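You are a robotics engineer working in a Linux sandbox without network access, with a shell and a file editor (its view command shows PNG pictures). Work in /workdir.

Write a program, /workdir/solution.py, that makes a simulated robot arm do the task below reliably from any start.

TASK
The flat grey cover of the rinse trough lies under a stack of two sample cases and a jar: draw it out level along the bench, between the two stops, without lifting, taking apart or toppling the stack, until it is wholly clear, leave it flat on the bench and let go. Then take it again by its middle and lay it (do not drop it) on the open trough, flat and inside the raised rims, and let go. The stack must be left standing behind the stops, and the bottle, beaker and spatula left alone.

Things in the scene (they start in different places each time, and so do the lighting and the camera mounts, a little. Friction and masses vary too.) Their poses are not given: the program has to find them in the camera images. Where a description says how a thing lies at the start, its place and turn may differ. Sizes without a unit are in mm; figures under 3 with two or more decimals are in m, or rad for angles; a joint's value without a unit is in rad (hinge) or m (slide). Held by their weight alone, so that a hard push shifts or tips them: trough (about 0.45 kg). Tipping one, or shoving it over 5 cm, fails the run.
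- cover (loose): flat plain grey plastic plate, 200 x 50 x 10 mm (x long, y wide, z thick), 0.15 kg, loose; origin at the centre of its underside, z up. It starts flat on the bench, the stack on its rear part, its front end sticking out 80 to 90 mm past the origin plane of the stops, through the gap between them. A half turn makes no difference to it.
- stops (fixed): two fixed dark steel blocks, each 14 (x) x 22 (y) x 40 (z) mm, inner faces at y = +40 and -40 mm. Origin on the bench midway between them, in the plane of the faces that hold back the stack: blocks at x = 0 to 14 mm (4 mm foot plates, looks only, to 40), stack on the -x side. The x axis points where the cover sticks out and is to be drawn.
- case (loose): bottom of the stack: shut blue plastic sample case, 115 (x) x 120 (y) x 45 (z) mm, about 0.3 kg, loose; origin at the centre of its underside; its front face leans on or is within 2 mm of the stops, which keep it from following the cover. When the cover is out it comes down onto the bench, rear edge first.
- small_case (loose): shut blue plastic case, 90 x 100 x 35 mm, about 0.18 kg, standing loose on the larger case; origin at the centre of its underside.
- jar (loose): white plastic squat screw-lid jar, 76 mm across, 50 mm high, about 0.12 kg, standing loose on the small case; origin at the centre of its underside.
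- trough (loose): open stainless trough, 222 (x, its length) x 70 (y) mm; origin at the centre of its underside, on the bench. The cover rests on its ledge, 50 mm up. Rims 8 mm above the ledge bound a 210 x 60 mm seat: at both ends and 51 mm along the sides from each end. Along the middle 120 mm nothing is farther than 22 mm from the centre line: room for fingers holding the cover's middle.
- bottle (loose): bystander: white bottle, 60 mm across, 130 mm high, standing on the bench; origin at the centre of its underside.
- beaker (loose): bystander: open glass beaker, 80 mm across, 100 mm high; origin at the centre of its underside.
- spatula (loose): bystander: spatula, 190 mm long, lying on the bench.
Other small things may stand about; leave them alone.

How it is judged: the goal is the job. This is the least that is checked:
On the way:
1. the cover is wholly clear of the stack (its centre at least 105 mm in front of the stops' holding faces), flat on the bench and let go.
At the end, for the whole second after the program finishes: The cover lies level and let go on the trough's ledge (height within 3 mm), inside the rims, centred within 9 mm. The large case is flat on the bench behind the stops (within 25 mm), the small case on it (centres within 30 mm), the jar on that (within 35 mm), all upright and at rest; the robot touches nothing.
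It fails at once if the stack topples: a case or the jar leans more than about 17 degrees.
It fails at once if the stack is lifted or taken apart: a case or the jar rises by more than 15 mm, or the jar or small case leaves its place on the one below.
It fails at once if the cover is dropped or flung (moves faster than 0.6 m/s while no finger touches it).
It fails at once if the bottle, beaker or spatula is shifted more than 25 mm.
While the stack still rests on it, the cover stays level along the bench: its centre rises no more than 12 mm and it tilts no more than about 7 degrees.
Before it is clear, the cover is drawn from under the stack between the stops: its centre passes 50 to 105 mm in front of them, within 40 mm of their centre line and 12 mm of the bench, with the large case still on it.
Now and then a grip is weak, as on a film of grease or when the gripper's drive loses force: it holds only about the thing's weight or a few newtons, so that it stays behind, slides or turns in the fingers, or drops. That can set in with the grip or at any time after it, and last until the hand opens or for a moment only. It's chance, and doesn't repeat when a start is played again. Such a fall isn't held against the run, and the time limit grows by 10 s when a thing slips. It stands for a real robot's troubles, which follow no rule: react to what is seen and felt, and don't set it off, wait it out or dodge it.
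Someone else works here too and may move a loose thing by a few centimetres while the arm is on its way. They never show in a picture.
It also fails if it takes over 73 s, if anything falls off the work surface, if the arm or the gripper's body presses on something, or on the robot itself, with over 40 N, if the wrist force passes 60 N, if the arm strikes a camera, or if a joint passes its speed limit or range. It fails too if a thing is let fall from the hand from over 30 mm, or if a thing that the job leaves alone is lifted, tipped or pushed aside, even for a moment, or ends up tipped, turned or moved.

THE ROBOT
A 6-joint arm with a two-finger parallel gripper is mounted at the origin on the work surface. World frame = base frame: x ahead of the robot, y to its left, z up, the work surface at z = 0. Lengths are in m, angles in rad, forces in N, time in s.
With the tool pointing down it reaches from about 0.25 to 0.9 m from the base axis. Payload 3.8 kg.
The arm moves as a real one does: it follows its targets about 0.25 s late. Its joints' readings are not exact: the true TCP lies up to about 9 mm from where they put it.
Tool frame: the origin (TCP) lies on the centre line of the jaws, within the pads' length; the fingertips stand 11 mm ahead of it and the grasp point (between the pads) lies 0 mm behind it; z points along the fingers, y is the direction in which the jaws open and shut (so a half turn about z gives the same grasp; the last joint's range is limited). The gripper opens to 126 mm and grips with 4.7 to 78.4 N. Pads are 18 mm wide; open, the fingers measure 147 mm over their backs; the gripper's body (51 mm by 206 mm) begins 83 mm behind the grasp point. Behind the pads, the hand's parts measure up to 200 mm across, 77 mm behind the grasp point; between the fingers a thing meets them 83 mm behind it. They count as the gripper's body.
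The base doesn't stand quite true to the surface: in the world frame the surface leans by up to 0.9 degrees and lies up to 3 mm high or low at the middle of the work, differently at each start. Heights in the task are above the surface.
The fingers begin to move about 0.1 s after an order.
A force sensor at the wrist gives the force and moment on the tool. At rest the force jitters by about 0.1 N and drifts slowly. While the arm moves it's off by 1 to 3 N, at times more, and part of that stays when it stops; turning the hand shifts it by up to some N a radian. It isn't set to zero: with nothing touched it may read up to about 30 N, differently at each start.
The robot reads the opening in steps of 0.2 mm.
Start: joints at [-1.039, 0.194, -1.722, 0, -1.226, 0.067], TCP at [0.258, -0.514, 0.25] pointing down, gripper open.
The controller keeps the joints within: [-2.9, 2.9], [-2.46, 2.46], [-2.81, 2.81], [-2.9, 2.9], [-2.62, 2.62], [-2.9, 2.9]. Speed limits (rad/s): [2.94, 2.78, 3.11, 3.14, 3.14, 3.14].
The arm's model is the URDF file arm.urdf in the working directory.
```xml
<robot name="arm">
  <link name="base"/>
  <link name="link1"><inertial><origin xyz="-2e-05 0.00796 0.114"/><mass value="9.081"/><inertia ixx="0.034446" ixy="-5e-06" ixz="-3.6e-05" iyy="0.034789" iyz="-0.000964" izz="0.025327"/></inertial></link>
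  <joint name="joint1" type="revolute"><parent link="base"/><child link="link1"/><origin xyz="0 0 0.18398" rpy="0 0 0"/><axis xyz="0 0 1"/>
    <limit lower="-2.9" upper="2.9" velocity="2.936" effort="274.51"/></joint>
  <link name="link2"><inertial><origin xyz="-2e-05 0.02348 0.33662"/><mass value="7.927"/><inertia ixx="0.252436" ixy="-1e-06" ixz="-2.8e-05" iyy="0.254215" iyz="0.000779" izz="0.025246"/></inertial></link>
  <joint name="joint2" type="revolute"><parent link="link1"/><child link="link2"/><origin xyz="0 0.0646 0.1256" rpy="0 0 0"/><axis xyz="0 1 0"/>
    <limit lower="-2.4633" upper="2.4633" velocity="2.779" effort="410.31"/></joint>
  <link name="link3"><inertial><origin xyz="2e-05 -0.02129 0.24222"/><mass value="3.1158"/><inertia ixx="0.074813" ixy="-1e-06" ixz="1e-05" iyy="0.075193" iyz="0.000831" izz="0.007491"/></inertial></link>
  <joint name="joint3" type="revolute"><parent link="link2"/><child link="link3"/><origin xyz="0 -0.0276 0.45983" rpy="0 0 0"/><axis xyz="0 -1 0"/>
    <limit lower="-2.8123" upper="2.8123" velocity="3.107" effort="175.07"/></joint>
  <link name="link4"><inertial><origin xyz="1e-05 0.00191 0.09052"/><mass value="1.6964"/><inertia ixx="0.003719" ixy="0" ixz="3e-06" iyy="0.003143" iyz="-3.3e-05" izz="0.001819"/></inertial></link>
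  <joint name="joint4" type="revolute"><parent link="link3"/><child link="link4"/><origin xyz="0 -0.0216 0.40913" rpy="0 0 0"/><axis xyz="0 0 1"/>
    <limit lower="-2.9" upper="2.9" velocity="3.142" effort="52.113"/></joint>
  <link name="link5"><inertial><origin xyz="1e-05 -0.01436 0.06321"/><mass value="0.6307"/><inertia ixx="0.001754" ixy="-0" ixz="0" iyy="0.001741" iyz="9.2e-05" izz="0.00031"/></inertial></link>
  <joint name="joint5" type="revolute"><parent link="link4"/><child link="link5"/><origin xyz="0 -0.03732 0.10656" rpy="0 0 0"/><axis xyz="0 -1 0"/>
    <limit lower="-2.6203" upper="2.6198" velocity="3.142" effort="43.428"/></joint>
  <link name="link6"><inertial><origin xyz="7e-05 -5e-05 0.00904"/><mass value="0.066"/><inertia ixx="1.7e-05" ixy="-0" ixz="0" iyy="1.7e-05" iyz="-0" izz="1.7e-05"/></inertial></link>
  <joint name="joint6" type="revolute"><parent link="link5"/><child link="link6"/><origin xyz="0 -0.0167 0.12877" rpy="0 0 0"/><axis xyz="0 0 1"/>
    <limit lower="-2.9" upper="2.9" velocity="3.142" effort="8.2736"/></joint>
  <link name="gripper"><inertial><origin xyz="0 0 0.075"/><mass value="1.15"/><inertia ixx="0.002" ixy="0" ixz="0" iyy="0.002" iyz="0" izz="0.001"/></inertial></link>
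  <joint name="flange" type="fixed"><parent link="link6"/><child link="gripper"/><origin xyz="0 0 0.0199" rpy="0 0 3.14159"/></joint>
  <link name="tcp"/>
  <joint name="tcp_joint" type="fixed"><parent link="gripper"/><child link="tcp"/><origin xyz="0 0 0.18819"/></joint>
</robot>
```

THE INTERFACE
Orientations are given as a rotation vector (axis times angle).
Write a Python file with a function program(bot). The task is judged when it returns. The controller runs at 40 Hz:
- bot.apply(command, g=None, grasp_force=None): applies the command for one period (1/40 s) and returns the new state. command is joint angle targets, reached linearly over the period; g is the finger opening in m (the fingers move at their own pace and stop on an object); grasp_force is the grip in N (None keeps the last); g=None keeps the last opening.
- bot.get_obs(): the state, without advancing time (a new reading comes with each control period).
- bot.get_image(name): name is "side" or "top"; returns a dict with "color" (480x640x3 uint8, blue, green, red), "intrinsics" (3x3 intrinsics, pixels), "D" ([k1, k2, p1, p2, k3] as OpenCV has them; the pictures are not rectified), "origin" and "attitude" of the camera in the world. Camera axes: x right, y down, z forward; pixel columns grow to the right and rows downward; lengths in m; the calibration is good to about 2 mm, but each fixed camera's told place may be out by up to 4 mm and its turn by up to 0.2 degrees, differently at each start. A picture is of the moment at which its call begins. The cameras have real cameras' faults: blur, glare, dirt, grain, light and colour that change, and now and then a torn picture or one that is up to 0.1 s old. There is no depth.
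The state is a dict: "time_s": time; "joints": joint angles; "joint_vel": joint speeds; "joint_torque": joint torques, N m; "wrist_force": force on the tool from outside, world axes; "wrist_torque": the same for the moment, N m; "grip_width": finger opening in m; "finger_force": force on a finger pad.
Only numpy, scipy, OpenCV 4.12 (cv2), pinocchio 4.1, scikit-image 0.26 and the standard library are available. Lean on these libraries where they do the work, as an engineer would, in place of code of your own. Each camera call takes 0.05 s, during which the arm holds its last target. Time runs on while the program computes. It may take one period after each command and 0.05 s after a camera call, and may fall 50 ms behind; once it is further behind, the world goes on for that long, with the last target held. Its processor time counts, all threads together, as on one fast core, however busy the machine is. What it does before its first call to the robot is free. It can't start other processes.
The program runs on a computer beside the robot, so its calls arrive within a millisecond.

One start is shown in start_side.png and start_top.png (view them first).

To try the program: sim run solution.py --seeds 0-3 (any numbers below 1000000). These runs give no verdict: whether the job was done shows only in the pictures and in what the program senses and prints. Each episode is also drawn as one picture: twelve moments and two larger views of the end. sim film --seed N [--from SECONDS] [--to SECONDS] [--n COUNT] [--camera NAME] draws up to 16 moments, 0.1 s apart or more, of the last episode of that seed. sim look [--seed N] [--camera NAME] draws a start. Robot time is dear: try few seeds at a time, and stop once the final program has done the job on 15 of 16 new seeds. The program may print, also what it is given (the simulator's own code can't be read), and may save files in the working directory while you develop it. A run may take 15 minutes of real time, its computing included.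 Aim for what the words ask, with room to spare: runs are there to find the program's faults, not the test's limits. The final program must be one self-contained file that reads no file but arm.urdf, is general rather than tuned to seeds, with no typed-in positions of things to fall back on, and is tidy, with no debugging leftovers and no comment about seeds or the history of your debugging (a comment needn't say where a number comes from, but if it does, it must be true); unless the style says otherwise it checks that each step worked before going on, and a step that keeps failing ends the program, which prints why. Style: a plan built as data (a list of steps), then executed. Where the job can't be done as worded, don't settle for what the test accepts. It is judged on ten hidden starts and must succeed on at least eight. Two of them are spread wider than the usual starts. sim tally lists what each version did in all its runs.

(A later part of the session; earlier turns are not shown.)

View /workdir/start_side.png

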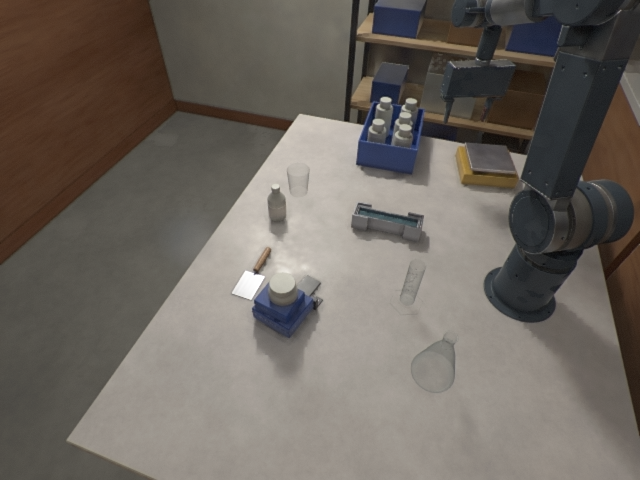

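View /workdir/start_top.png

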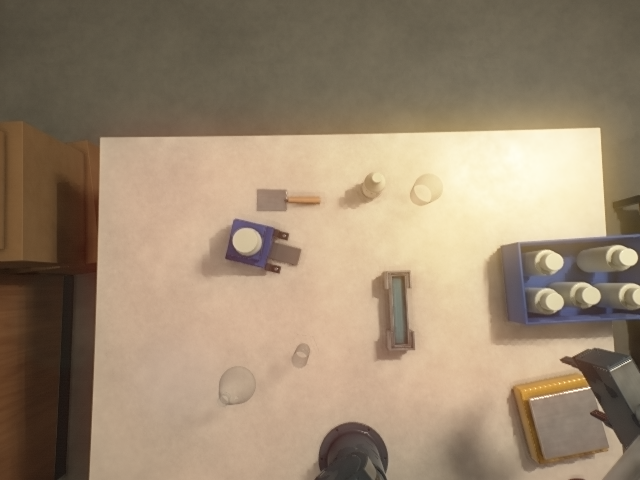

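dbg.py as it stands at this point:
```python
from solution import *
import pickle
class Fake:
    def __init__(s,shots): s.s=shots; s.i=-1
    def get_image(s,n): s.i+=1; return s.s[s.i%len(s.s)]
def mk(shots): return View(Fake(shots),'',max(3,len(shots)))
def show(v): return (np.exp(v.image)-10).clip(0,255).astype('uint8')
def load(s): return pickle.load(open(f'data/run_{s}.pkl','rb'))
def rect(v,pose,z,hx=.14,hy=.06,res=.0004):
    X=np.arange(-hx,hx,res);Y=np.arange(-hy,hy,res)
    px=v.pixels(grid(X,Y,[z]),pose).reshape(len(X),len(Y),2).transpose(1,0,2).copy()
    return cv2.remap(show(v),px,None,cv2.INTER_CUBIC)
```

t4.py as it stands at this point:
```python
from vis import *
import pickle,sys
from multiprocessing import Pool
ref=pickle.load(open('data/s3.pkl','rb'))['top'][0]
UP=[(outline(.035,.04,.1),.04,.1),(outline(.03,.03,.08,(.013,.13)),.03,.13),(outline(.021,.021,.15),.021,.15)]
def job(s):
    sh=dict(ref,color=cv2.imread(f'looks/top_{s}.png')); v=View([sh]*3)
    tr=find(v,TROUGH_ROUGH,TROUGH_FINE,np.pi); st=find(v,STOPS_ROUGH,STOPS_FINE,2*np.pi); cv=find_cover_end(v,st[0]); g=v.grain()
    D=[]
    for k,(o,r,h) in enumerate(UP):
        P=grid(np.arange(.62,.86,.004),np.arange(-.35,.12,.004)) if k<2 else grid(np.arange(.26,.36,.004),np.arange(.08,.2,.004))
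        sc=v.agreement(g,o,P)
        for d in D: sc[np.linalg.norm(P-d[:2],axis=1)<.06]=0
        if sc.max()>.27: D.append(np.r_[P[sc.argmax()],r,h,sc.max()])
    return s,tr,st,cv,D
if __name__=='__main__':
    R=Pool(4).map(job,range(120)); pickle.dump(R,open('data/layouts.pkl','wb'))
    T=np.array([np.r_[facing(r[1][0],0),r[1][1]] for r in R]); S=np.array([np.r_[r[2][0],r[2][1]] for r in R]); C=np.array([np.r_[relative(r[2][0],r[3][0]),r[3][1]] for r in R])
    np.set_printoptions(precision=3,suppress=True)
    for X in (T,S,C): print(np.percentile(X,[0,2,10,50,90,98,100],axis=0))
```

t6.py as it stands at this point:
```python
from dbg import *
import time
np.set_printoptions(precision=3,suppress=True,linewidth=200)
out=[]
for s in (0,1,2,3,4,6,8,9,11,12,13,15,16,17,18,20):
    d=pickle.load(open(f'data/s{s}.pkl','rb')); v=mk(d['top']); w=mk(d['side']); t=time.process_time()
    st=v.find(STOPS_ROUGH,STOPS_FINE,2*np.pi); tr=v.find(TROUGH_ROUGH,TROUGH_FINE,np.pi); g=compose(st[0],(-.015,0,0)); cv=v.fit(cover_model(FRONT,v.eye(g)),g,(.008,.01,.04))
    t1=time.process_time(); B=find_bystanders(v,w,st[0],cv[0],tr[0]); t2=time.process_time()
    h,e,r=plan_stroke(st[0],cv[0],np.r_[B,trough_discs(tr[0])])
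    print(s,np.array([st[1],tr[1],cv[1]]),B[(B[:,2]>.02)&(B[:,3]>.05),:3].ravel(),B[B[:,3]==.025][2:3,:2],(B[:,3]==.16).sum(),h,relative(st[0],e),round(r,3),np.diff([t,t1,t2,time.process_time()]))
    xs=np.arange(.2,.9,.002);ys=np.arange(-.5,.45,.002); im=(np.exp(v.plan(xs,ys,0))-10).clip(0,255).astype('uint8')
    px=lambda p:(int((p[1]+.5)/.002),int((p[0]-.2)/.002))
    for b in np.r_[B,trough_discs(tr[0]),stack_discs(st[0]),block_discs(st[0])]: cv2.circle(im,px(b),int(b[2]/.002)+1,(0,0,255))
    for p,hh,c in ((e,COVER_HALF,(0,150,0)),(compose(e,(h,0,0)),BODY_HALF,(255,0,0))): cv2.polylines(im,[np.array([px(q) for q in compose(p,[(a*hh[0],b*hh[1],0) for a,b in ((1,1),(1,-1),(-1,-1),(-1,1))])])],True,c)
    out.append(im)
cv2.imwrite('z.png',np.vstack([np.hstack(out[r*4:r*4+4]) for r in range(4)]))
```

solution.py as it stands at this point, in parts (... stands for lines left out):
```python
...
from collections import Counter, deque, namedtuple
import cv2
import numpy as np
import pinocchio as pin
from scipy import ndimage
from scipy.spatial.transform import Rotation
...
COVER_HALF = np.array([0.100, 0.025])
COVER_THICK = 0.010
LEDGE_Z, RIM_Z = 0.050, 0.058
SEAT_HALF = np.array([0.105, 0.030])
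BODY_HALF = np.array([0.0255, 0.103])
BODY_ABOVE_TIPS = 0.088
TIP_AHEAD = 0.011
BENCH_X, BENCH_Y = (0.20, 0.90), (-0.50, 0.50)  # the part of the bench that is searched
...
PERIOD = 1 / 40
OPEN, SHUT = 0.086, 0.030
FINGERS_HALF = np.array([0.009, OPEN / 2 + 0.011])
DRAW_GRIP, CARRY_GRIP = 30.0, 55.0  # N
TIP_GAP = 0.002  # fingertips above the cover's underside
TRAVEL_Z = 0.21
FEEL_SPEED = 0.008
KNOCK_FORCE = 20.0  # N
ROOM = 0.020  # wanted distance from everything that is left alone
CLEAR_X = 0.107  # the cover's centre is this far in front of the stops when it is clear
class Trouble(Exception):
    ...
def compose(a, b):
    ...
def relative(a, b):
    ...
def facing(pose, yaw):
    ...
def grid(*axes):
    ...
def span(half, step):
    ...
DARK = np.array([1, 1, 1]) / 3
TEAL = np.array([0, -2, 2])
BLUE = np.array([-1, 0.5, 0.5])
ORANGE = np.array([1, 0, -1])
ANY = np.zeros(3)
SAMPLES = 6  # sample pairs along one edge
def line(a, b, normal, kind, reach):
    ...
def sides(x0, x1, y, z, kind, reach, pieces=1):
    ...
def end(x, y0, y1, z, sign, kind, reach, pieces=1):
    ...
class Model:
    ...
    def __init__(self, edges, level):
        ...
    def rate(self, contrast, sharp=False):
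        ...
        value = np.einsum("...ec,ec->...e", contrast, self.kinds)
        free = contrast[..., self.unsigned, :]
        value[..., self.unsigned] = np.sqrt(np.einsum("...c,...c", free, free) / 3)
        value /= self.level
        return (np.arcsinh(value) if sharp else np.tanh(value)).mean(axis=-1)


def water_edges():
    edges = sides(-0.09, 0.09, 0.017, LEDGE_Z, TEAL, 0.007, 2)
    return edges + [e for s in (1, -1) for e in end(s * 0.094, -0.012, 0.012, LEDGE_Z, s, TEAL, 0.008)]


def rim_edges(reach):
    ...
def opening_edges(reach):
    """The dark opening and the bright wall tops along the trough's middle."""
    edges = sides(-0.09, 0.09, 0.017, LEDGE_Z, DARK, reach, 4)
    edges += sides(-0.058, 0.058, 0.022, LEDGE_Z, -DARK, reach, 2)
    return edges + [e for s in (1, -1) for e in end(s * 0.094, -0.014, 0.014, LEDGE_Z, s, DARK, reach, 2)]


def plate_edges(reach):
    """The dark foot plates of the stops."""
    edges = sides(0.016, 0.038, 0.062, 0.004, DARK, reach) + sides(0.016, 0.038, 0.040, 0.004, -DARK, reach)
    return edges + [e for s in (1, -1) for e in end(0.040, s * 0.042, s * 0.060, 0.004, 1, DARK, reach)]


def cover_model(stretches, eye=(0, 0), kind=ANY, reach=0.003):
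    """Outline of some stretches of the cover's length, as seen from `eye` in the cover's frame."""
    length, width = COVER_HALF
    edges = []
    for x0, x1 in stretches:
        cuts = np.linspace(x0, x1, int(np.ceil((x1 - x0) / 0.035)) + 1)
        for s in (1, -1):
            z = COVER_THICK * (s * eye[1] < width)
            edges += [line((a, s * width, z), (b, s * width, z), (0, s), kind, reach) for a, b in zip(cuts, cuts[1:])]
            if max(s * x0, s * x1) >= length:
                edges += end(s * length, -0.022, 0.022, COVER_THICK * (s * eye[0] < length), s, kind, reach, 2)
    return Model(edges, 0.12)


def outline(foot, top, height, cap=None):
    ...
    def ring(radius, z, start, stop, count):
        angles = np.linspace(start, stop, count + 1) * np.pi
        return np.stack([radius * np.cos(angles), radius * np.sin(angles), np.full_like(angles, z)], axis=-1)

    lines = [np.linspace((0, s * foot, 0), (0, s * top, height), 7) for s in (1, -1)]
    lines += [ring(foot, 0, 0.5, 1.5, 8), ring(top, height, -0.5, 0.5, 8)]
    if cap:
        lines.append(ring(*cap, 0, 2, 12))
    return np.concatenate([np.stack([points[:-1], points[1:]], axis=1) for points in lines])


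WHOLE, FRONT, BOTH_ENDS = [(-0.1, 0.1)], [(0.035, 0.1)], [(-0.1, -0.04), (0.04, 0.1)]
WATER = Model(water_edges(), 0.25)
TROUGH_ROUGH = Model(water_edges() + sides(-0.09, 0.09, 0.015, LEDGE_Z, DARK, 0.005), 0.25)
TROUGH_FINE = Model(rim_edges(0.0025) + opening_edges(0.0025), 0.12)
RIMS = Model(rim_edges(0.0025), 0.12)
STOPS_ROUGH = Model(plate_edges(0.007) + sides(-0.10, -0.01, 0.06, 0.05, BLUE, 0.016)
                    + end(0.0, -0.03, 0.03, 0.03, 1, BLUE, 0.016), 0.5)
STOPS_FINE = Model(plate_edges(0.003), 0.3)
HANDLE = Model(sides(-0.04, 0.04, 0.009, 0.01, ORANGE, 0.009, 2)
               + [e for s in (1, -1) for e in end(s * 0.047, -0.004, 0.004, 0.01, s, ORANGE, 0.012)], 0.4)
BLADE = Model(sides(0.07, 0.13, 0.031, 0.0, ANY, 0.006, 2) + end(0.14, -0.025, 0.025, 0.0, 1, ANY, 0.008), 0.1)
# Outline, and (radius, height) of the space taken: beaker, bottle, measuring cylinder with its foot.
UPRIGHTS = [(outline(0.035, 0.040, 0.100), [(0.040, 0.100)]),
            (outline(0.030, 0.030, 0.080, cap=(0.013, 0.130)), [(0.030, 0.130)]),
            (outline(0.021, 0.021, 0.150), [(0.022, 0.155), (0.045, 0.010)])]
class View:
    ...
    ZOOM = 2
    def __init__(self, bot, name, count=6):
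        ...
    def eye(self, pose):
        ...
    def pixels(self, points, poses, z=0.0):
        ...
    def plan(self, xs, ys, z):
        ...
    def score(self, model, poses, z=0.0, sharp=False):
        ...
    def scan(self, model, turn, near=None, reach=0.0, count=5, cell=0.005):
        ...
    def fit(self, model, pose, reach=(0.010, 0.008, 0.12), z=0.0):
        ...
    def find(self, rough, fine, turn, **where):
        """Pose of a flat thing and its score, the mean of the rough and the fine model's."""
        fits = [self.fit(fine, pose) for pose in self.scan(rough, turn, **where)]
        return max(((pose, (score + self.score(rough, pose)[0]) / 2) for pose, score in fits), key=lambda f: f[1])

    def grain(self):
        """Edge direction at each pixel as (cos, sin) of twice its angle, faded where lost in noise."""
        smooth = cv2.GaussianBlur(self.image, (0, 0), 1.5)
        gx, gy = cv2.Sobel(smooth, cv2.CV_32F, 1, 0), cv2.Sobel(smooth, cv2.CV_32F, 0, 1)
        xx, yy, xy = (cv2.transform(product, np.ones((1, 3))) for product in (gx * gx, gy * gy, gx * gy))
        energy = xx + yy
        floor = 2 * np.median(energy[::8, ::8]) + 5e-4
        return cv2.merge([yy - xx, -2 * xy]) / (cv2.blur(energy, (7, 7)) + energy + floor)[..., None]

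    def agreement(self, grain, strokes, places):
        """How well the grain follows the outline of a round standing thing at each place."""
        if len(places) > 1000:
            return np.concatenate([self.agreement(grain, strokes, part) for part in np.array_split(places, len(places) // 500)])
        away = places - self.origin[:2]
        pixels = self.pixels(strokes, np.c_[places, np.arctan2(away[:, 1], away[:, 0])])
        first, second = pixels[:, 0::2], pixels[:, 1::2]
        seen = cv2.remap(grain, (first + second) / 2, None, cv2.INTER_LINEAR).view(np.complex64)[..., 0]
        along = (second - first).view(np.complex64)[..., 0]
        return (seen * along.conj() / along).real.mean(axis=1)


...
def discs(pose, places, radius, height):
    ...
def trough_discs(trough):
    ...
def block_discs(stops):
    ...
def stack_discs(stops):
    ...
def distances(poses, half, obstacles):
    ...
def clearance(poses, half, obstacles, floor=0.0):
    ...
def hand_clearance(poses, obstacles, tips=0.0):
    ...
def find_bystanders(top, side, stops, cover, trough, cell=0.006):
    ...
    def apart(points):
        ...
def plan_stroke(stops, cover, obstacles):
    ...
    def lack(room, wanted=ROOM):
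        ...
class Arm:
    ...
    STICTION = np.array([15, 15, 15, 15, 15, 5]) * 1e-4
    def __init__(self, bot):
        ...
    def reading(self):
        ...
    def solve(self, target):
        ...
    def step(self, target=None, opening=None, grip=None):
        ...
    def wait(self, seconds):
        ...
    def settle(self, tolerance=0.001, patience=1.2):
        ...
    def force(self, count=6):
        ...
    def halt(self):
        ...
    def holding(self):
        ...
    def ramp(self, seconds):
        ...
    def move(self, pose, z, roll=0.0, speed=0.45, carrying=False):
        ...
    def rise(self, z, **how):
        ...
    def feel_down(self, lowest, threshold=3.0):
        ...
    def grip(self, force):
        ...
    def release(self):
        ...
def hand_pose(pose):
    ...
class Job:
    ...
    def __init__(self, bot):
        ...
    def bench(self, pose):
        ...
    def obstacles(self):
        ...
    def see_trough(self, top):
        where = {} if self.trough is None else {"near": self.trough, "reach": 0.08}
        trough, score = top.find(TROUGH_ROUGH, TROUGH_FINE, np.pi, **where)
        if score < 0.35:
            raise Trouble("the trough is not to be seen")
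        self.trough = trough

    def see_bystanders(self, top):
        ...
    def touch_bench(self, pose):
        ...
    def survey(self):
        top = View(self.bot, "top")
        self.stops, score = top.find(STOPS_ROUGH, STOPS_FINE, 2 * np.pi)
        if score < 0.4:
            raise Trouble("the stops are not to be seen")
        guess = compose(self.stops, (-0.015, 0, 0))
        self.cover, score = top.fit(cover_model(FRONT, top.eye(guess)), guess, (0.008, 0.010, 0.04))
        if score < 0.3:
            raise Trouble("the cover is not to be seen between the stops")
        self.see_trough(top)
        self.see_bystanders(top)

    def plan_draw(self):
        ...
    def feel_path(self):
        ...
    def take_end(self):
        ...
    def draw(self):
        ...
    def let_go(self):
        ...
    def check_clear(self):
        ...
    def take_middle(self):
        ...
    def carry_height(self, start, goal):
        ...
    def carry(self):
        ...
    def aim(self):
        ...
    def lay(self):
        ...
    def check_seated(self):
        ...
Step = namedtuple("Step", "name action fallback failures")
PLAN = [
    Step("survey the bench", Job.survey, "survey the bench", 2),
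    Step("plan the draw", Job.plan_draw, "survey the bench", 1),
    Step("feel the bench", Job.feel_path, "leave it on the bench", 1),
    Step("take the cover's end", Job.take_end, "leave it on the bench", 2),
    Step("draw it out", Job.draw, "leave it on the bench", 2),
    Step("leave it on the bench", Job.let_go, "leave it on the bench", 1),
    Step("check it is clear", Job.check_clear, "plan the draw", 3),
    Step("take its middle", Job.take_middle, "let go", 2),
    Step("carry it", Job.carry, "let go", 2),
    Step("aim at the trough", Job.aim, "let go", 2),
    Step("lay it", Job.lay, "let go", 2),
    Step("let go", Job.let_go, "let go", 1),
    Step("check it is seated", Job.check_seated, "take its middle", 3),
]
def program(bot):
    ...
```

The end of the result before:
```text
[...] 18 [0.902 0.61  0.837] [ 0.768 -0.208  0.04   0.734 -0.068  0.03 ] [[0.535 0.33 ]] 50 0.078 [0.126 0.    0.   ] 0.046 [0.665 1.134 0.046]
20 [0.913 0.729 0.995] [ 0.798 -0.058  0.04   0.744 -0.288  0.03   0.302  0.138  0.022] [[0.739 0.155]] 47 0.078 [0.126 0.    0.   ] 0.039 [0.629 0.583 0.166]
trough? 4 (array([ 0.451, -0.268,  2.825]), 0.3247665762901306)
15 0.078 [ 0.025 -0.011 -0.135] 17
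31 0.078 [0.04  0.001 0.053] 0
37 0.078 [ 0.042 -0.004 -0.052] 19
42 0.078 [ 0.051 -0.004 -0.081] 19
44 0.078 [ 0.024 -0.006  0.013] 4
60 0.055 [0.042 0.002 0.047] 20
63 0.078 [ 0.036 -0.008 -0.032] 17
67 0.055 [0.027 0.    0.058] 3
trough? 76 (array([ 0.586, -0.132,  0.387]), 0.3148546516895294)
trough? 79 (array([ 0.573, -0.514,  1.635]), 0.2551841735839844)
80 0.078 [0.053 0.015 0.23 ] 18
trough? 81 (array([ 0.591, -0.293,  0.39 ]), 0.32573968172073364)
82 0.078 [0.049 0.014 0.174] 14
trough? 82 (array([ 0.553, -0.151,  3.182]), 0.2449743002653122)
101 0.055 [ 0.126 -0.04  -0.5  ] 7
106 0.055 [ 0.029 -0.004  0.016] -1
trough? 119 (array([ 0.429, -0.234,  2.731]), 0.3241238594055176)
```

```bash
cd /workdir; cat > t7.py <<'E'
from dbg import *
from multiprocessing import Pool
ref=pickle.load(open('data/s3.pkl','rb'))['top'][0]
def job(s):
    v=mk([dict(ref,color=cv2.imread(f'looks/top_{s}.png'))])
    F=[v.fit(TROUGH_FINE,p) for p in v.scan(TROUGH_ROUGH,np.pi,count=6)]
    F=sorted([(float(sc+v.score(TROUGH_ROUGH,p)[0])/2,float(sc),p) for p,sc in F],key=lambda f:-f[0])
    return s,F,rect(v,facing(F[0][2],0),.054)
if __name__=='__main__':
    R=sorted(Pool(4).map(job,range(120)),key=lambda r:r[1][0][0]-r[1][1][0])
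    np.set_printoptions(precision=3,suppress=True)
    for s,F,_ in R[:12]: print(s,[(round(a,2),round(b,2),p) for a,b,p in F[:2]])
    R.sort(key=lambda r:r[1][0][1]); out=[]
    for s,F,im in R[:15]:
        for p in TROUGH_FINE.points.mean(1).reshape(-1,3): cv2.circle(im,(int((p[0]+.14)/.0004),int((p[1]+.06)/.0004)),1,(0,0,255))
        out.append(cv2.putText(im,str(s),(5,20),0,.7,(0,0,255)))
    cv2.imwrite('z.png',np.vstack([np.hstack(out[r*3:r*3+3]) for r in range(5)]))
E
export OMP_NUM_THREADS=1 OPENBLAS_NUM_THREADS=1; python3 t7.py; python3 -m cProfile -s tottime t6.py | grep -A14 tottime; time python3 t6.py >/dev/null; python3 t7.py > /dev/null
```

View /workdir/z.png

```text
76 [(0.42, 0.3, array([ 0.586, -0.132,  0.386])), (0.37, 0.26, array([0.649, 0.377, 1.701]))]
35 [(0.51, 0.32, array([ 0.429, -0.254,  2.98 ])), (0.45, 0.29, array([ 0.594, -0.513,  1.674]))]
88 [(0.51, 0.4, array([ 0.538, -0.117,  0.389])), (0.45, 0.27, array([ 0.604, -0.493,  1.654]))]
115 [(0.54, 0.36, array([ 0.415, -0.353,  2.977])), (0.46, 0.28, array([ 0.623, -0.51 ,  1.662]))]
79 [(0.49, 0.33, array([ 0.471, -0.2  ,  0.384])), (0.41, 0.24, array([ 0.574, -0.505,  1.708]))]
98 [(0.61, 0.86, array([ 0.387, -0.31 ,  0.408])), (0.53, 0.63, array([ 0.375, -0.315,  0.407]))]
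81 [(0.49, 0.33, array([ 0.591, -0.293,  0.393])), (0.4, 0.27, array([ 0.617, -0.501,  1.647]))]
82 [(0.37, 0.25, array([ 0.553, -0.15 ,  3.178])), (0.28, 0.27, array([ 0.599, -0.148,  0.034]))]
46 [(0.56, 0.41, array([ 0.515, -0.26 ,  2.882])), (0.47, 0.25, array([ 0.421, -0.512,  1.628]))]
45 [(0.5, 0.38, array([ 0.454, -0.316,  2.754])), (0.41, 0.25, array([ 0.595, -0.512,  1.642]))]
63 [(0.58, 0.42, array([ 0.495, -0.225,  0.049])), (0.48, 0.25, array([ 0.405, -0.501,  1.644]))]
85 [(0.53, 0.46, array([ 0.546, -0.304,  0.16 ])), (0.42, 0.25, array([ 0.393, -0.507,  1.615]))]
   ncalls  tottime  percall  cumtime  percall filename:lineno(function)
       32    8.933    0.279   12.371    0.387 solution.py:276(grain)
     4803    3.915    0.001    3.915    0.001 {remap}
     6412    3.306    0.001    3.306    0.001 {built-in method numpy._core._multiarray_umath.c_einsum}
       48    3.097    0.065    8.894    0.185 solution.py:241(scan)
 3885/141    2.086    0.001    5.414    0.038 solution.py:285(agreement)
       64    1.991    0.031    1.991    0.031 {Sobel}
     4771    1.897    0.000    2.742    0.001 solution.py:219(pixels)
       96    0.803    0.008    0.803    0.008 {transform}
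      112    0.742    0.007    0.742    0.007 {blur}
     9300    0.722    0.000    0.740    0.000 shape_base.py:380(stack)
     3206    0.703    0.000    4.518    0.001 solution.py:115(rate)
     8542    0.621    0.000    0.621    0.000 {method 'reduce' of 'numpy.ufunc' objects}
     3672    0.513    0.000    0.780    0.000 solution.py:47(compose)
       32    0.420    0.013    0.420    0.013 {GaussianBlur}

real	0m33.275s
user	0m23.100s
sys	0m10.048s
```

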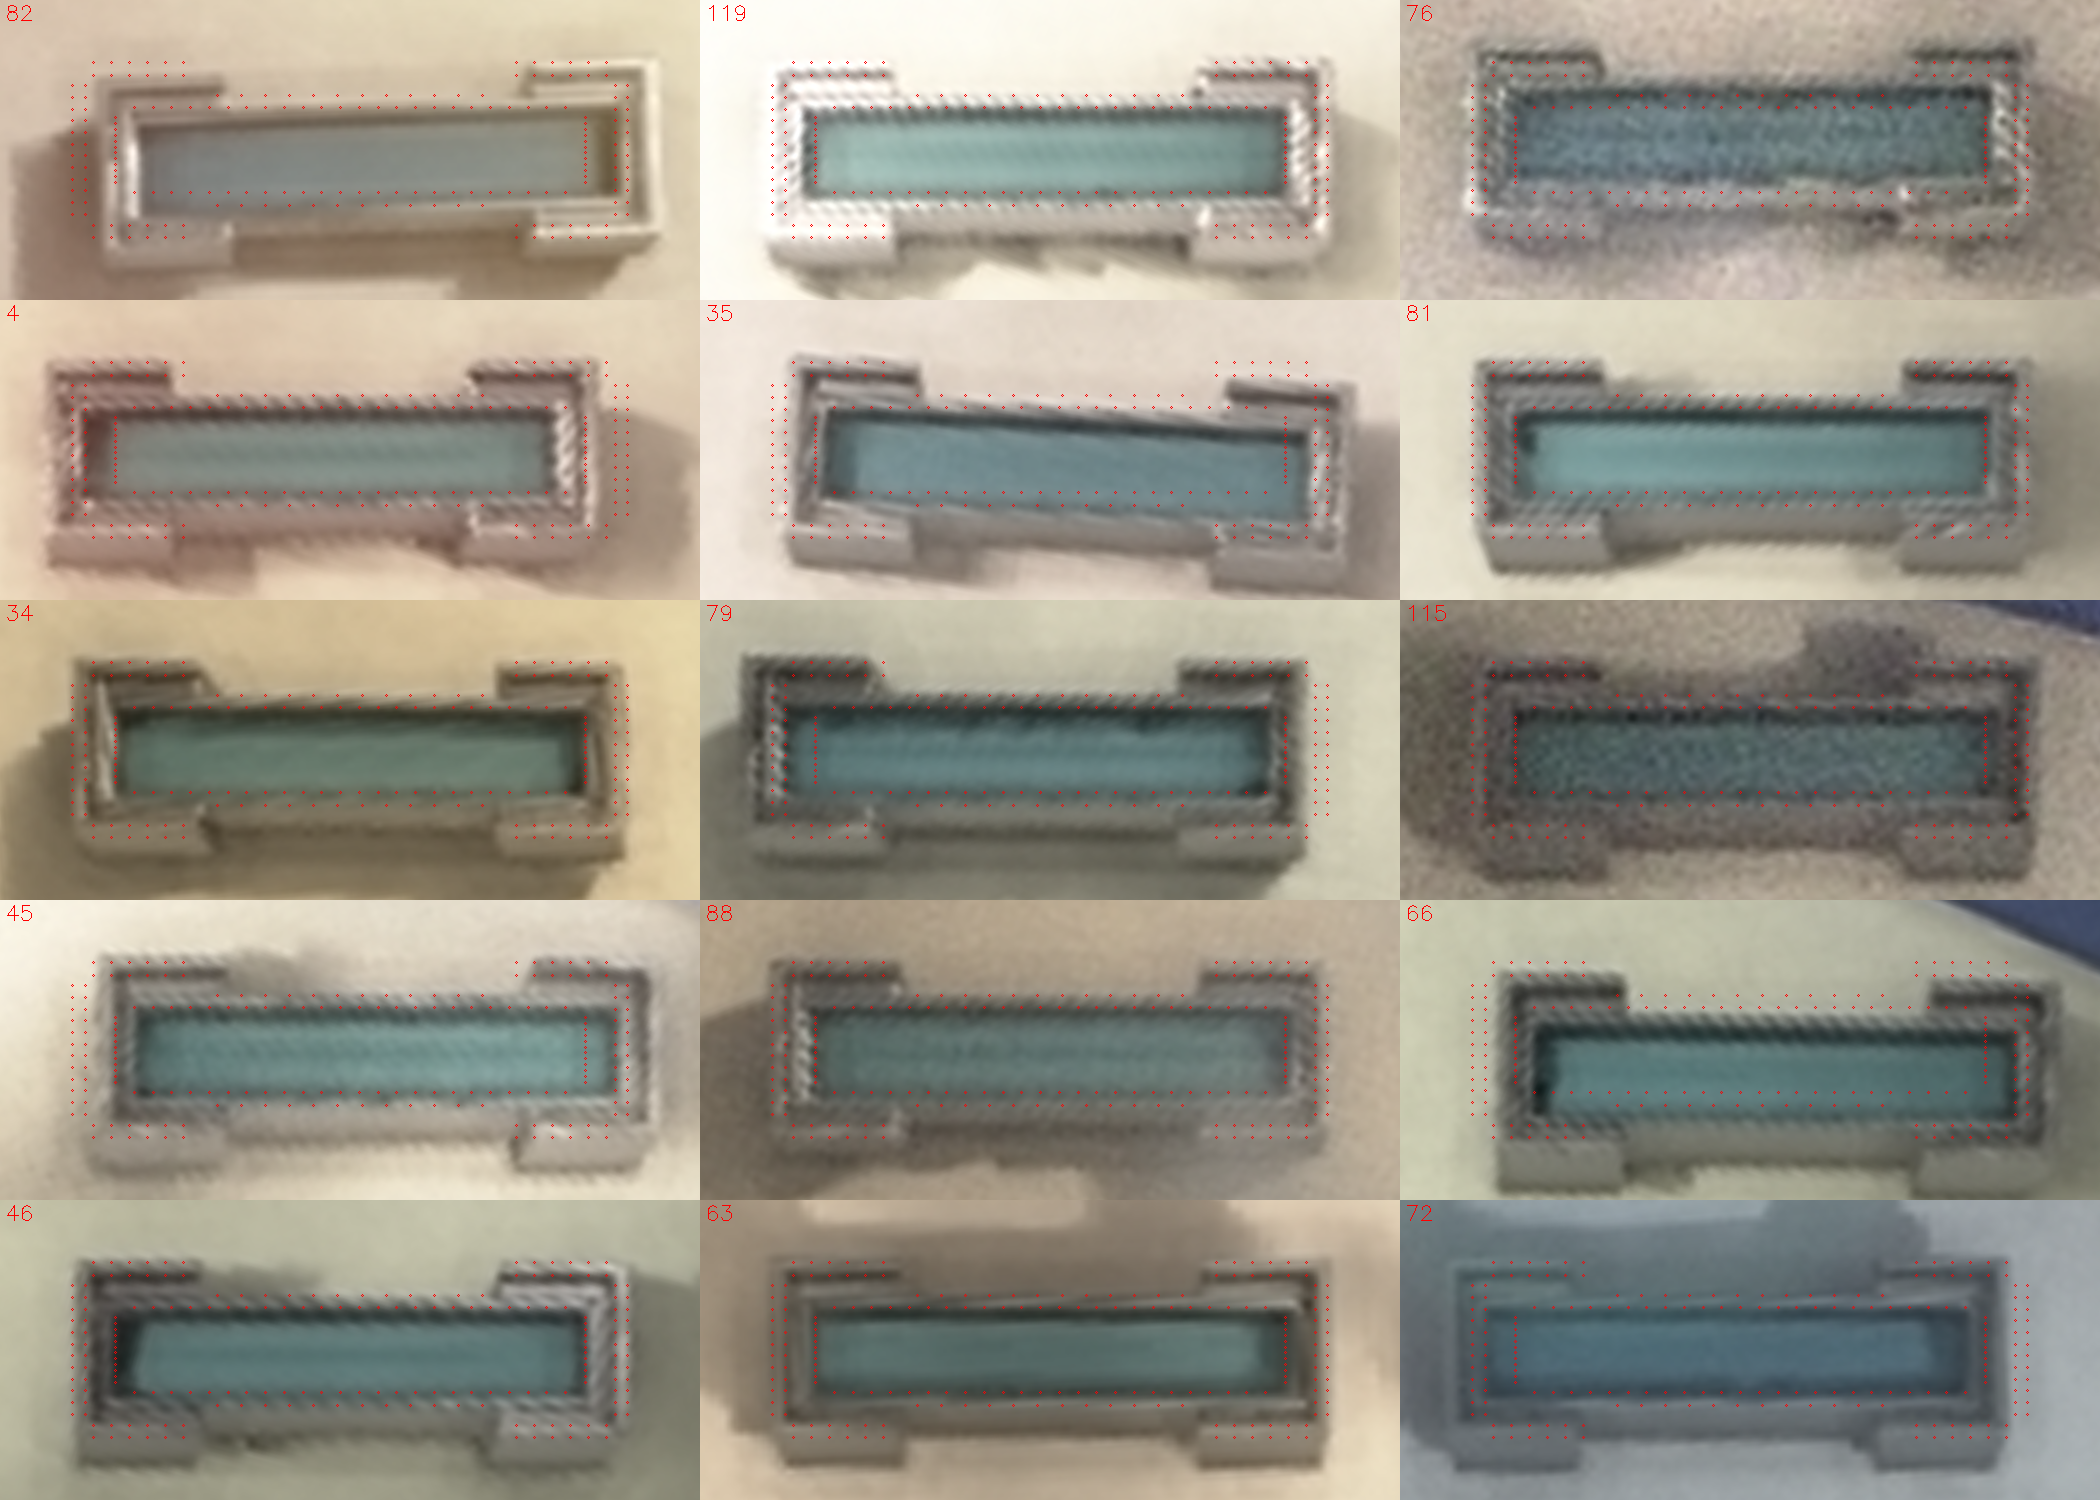

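```bash
cd /workdir; python3 - <<'E'
s=open('solution.py').read()
a=s.index('def water_edges'); b=s.index('def plate_edges')
s=s[:a]+'''def water_edges(reach):
    edges = sides(-0.09, 0.09, 0.017, LEDGE_Z, TEAL, reach, 2)
    return edges + [e for s in (1, -1) for e in end(s * 0.093, -0.012, 0.012, LEDGE_Z, s, TEAL, reach, 2)]


def opening_edges(reach):
    edges = sides(-0.09, 0.09, 0.017, LEDGE_Z, DARK, reach, 4)
    return edges + [e for s in (1, -1) for e in end(s * 0.094, -0.014, 0.014, LEDGE_Z, s, DARK, reach, 2)]


def rim_edges(eye, reach):
    """The trough's two ends as seen from `eye`: the rims' inner edges and the outline."""
    edges = []
    for s in (1, -1):
        edges += sides(s * 0.063, s * 0.103, 0.030, RIM_Z, DARK, reach)
        edges += end(s * 0.1055, -0.026, 0.026, RIM_Z, s, DARK, reach, 2)
        edges += end(s * 0.111, -0.032, 0.032, RIM_Z * (s * eye[0] < 0.111), s, ANY, reach, 2)
        for t in (1, -1):
            z = RIM_Z * (t * eye[1] < 0.035)
            edges += [line((s * 0.063, t * 0.035, z), (s * 0.108, t * 0.035, z), (0, t), ANY, reach),
                      line((s * 0.06, t * 0.026, z), (s * 0.06, t * 0.034, z), (-s, 0), ANY, reach)]
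    return edges


def trough_model(eye):
    return Model(rim_edges(eye, 0.0025) + opening_edges(0.0025) + water_edges(0.005), 0.12)


'''+s[b:]
a=s.index('WATER = '); b=s.index('STOPS_ROUGH =')
s=s[:a]+'''WATER = Model(water_edges(0.008), 0.3)
'''+s[b:]
s=s.replace('''STOPS_FINE = Model(plate_edges(0.003), 0.3)\n''','').replace('def plate_edges(reach)','def plate_edges(reach)').replace('''def cover_model(stretches''','''def stops_model(_eye):
    return Model(plate_edges(0.003), 0.3)


def cover_model(stretches''')
s=s.replace('''        """Pose of a flat thing and its score, the mean of the rough and the fine model's."""
        fits = [self.fit(fine, pose) for pose in self.scan(rough, turn, **where)]''','''        """Pose and score of a flat thing; `fine` makes its exact model for the camera's place."""
        fits = [self.fit(fine(self.eye(pose)), pose) for pose in self.scan(rough, turn, **where)]''')
s=s.replace("STOPS_FINE","stops_model").replace("TROUGH_ROUGH, TROUGH_FINE","WATER, trough_model")
s=s.replace('''        smooth = cv2.GaussianBlur(self.image, (0, 0), 1.5)
''','''        smooth = cv2.pyrDown(self.image)
''').replace("np.median(energy[::8, ::8]) + 5e-4","np.median(energy[::4, ::4]) + 1.5e-3").replace("cv2.blur(energy, (7, 7))","cv2.blur(energy, (5, 5))").replace("(first + second) / 2, None","(first + second) / (2 * self.ZOOM), None").replace("at each pixel as","at each unzoomed pixel as")
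open('solution.py','w').write(s)
t=open('t6.py').read().replace("STOPS_FINE","stops_model").replace("TROUGH_ROUGH,TROUGH_FINE","WATER,trough_model"); open('t6.py','w').write(t)
E
cat > t7.py <<'E'
from dbg import *
from multiprocessing import Pool
ref=pickle.load(open('data/s3.pkl','rb'))['top'][0]
def job(s):
    v=mk([dict(ref,color=cv2.imread(f'looks/top_{s}.png'))])
    F=[v.fit(trough_model(v.eye(p)),p) for p in v.scan(WATER,np.pi,count=6)]
    F=sorted([(float(sc+v.score(WATER,p)[0])/2,float(sc),facing(p,0)) for p,sc in F],key=lambda f:-f[0])
    p=F[0][2]; e=v.eye(p); R=rim_edges(e,.0025)
    sub=[relative(p,v.fit(Model(m,.12),p,(.004,.004,.02))[0]) for m in (opening_edges(.0025),[x for x in R if x[2].any()],[x for x in R if not x[2].any()],R)]
    im=rect(v,p,.054)
    for x in (-.111,.111): cv2.line(im,(int((x+.14)/.0004),0),(int((x+.14)/.0004),60),(0,0,255))
    for y in (-.035,.035): cv2.line(im,(0,int((y+.06)/.0004)),(60,int((y+.06)/.0004)),(0,0,255));cv2.line(im,(640,int((y+.06)/.0004)),(700,int((y+.06)/.0004)),(0,0,255))
    return s,F,im,np.array(sub)*1000
if __name__=='__main__':
    R=Pool(4).map(job,range(120))
    np.set_printoptions(precision=2,suppress=True)
    other=lambda F:max([f[0] for f in F if np.linalg.norm(f[2][:2]-F[0][2][:2])>.02]+[0])
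    print(sorted((round(r[1][0][0]-other(r[1]),2),round(r[1][0][0],2),r[0]) for r in R)[:10])
    S=np.array([r[3] for r in R]); print(S.mean(0),S.std(0),abs(S).max(0),sep='\n')
    R.sort(key=lambda r:r[1][0][1]); out=[]
    for s,F,im,_ in R[:15]: out.append(cv2.putText(im,'%d %.2f'%(s,F[0][1]),(205,20),0,.7,(0,0,255)))
    cv2.imwrite('z.png',np.vstack([np.hstack(out[r*3:r*3+3]) for r in range(5)]))
E
export OMP_NUM_THREADS=1 OPENBLAS_NUM_THREADS=1; python3 t6.py; python3 t7.py
```

View /workdir/z.png

```text
0 [0.589 0.891 0.63 ] [ 0.782 -0.082  0.04   0.736 -0.182  0.03   0.306  0.142  0.022] [[0.749 0.111]] 50 0.078 [ 0.126 -0.013 -0.05 ] 0.045 [1.285 0.385 0.073]
1 [0.858 0.815 0.941] [ 0.788 -0.044  0.04   0.718 -0.218  0.03   0.302  0.148  0.022] [[0.732 0.174]] 52 0.078 [0.126 0.    0.   ] 0.026 [0.63  0.339 0.072]
2 [0.922 0.909 0.985] [0.738 0.03  0.04  0.308 0.14  0.022] [[0.777 0.176]] 52 0.055 [ 0.126 -0.01  -0.1  ] 0.019 [0.691 0.393 0.058]
3 [0.852 0.884 0.813] [ 0.712 -0.196  0.04   0.792 -0.052  0.03   0.302  0.138  0.022] [[0.789 0.091]] 50 0.078 [ 0.126 -0.     0.   ] 0.038 [0.67  0.378 0.056]
4 [0.906 0.764 0.986] [ 0.778 -0.062  0.04   0.77  -0.256  0.03   0.302  0.142  0.022] [[0.722 0.155]] 49 0.078 [ 0.126 -0.     0.   ] 0.042 [0.726 0.376 0.062]
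6 [0.945 0.905 0.984] [ 0.792 -0.192  0.04   0.79  -0.036  0.03   0.302  0.138  0.022] [] 49 0.078 [ 0.126 -0.     0.   ] 0.02 [0.654 0.444 0.07 ]
8 [0.934 0.808 0.976] [ 0.726 -0.1    0.04   0.754 -0.218  0.03   0.304  0.14   0.022] [[0.804 0.118]] 43 0.055 [ 0.113 -0.012 -0.2  ] 0.018 [0.702 0.374 0.087]
9 [0.895 0.844 0.848] [ 0.788 -0.046  0.04   0.788 -0.24   0.03   0.31   0.142  0.022] [[0.788 0.093]] 49 0.03 [ 0.155 -0.044 -0.55 ] -0.018 [0.772 0.339 0.096]
11 [0.822 0.732 0.976] [ 0.782 -0.236  0.04   0.712  0.     0.03   0.3    0.14   0.022] [] 9 0.078 [ 0.126 -0.     0.   ] 0.026 [0.715 0.405 0.071]
12 [0.936 0.819 0.992] [ 0.736  0.     0.04   0.73  -0.258  0.03   0.304  0.144  0.022] [] 47 0.078 [0.126 0.022 0.3  ] 0.02 [0.725 0.453 0.059]
13 [0.803 0.851 0.932] [ 0.77  -0.268  0.04   0.728  0.034  0.03   0.304  0.142  0.022] [[0.769 0.141]] 48 0.078 [ 0.126 -0.008  0.   ] 0.023 [0.703 0.387 0.078]
15 [0.91  0.822 0.992] [ 0.772 -0.194  0.04   0.788 -0.028  0.03   0.302  0.142  0.022] [[0.769 0.116]] 46 0.078 [ 0.025 -0.011 -0.134] 0.017 [0.816 0.45  0.13 ]
16 [0.943 0.808 0.976] [ 0.766 -0.232  0.04   0.7   -0.024  0.03   0.302  0.138  0.022] [[0.785 0.139]] 39 0.055 [ 0.113 -0.     0.   ] 0.019 [0.716 0.443 0.108]
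17 [0.92  0.699 0.945] [ 0.722 -0.234  0.04   0.754 -0.006  0.03 ] [] 49 0.078 [ 0.126 -0.     0.   ] 0.04 [0.675 0.383 0.052]
18 [0.902 0.876 0.837] [ 0.768 -0.208  0.04   0.734 -0.066  0.03 ] [[0.535 0.33 ]] 50 0.078 [0.126 0.    0.   ] 0.046 [0.711 0.388 0.05 ]
20 [0.913 0.867 0.995] [ 0.798 -0.058  0.04   0.742 -0.286  0.03   0.302  0.138  0.022] [[0.739 0.155]] 47 0.078 [0.126 0.    0.   ] 0.039 [0.608 0.349 0.119]
[(0.08, 0.38, 110), (0.15, 0.58, 116), (0.17, 0.44, 53), (0.19, 0.4, 98), (0.26, 0.54, 82), (0.26, 0.69, 17), (0.27, 0.63, 19), (0.27, 0.82, 31), (0.28, 0.69, 101), (0.29, 0.73, 104)]
[[-0.01  0.12 -1.73]
 [ 0.06 -0.62 -0.36]
 [-0.15  2.28  0.76]
 [-0.04 -0.24  0.24]]
[[ 1.57  0.25  5.34]
 [ 0.86  0.4   5.4 ]
 [ 2.29  1.71 11.45]
 [ 0.62  0.42  4.92]]
[[ 4.9   0.9  39.  ]
 [ 3.8   1.99 34.  ]
 [ 7.8   7.   41.  ]
 [ 3.1   2.   34.  ]]
```

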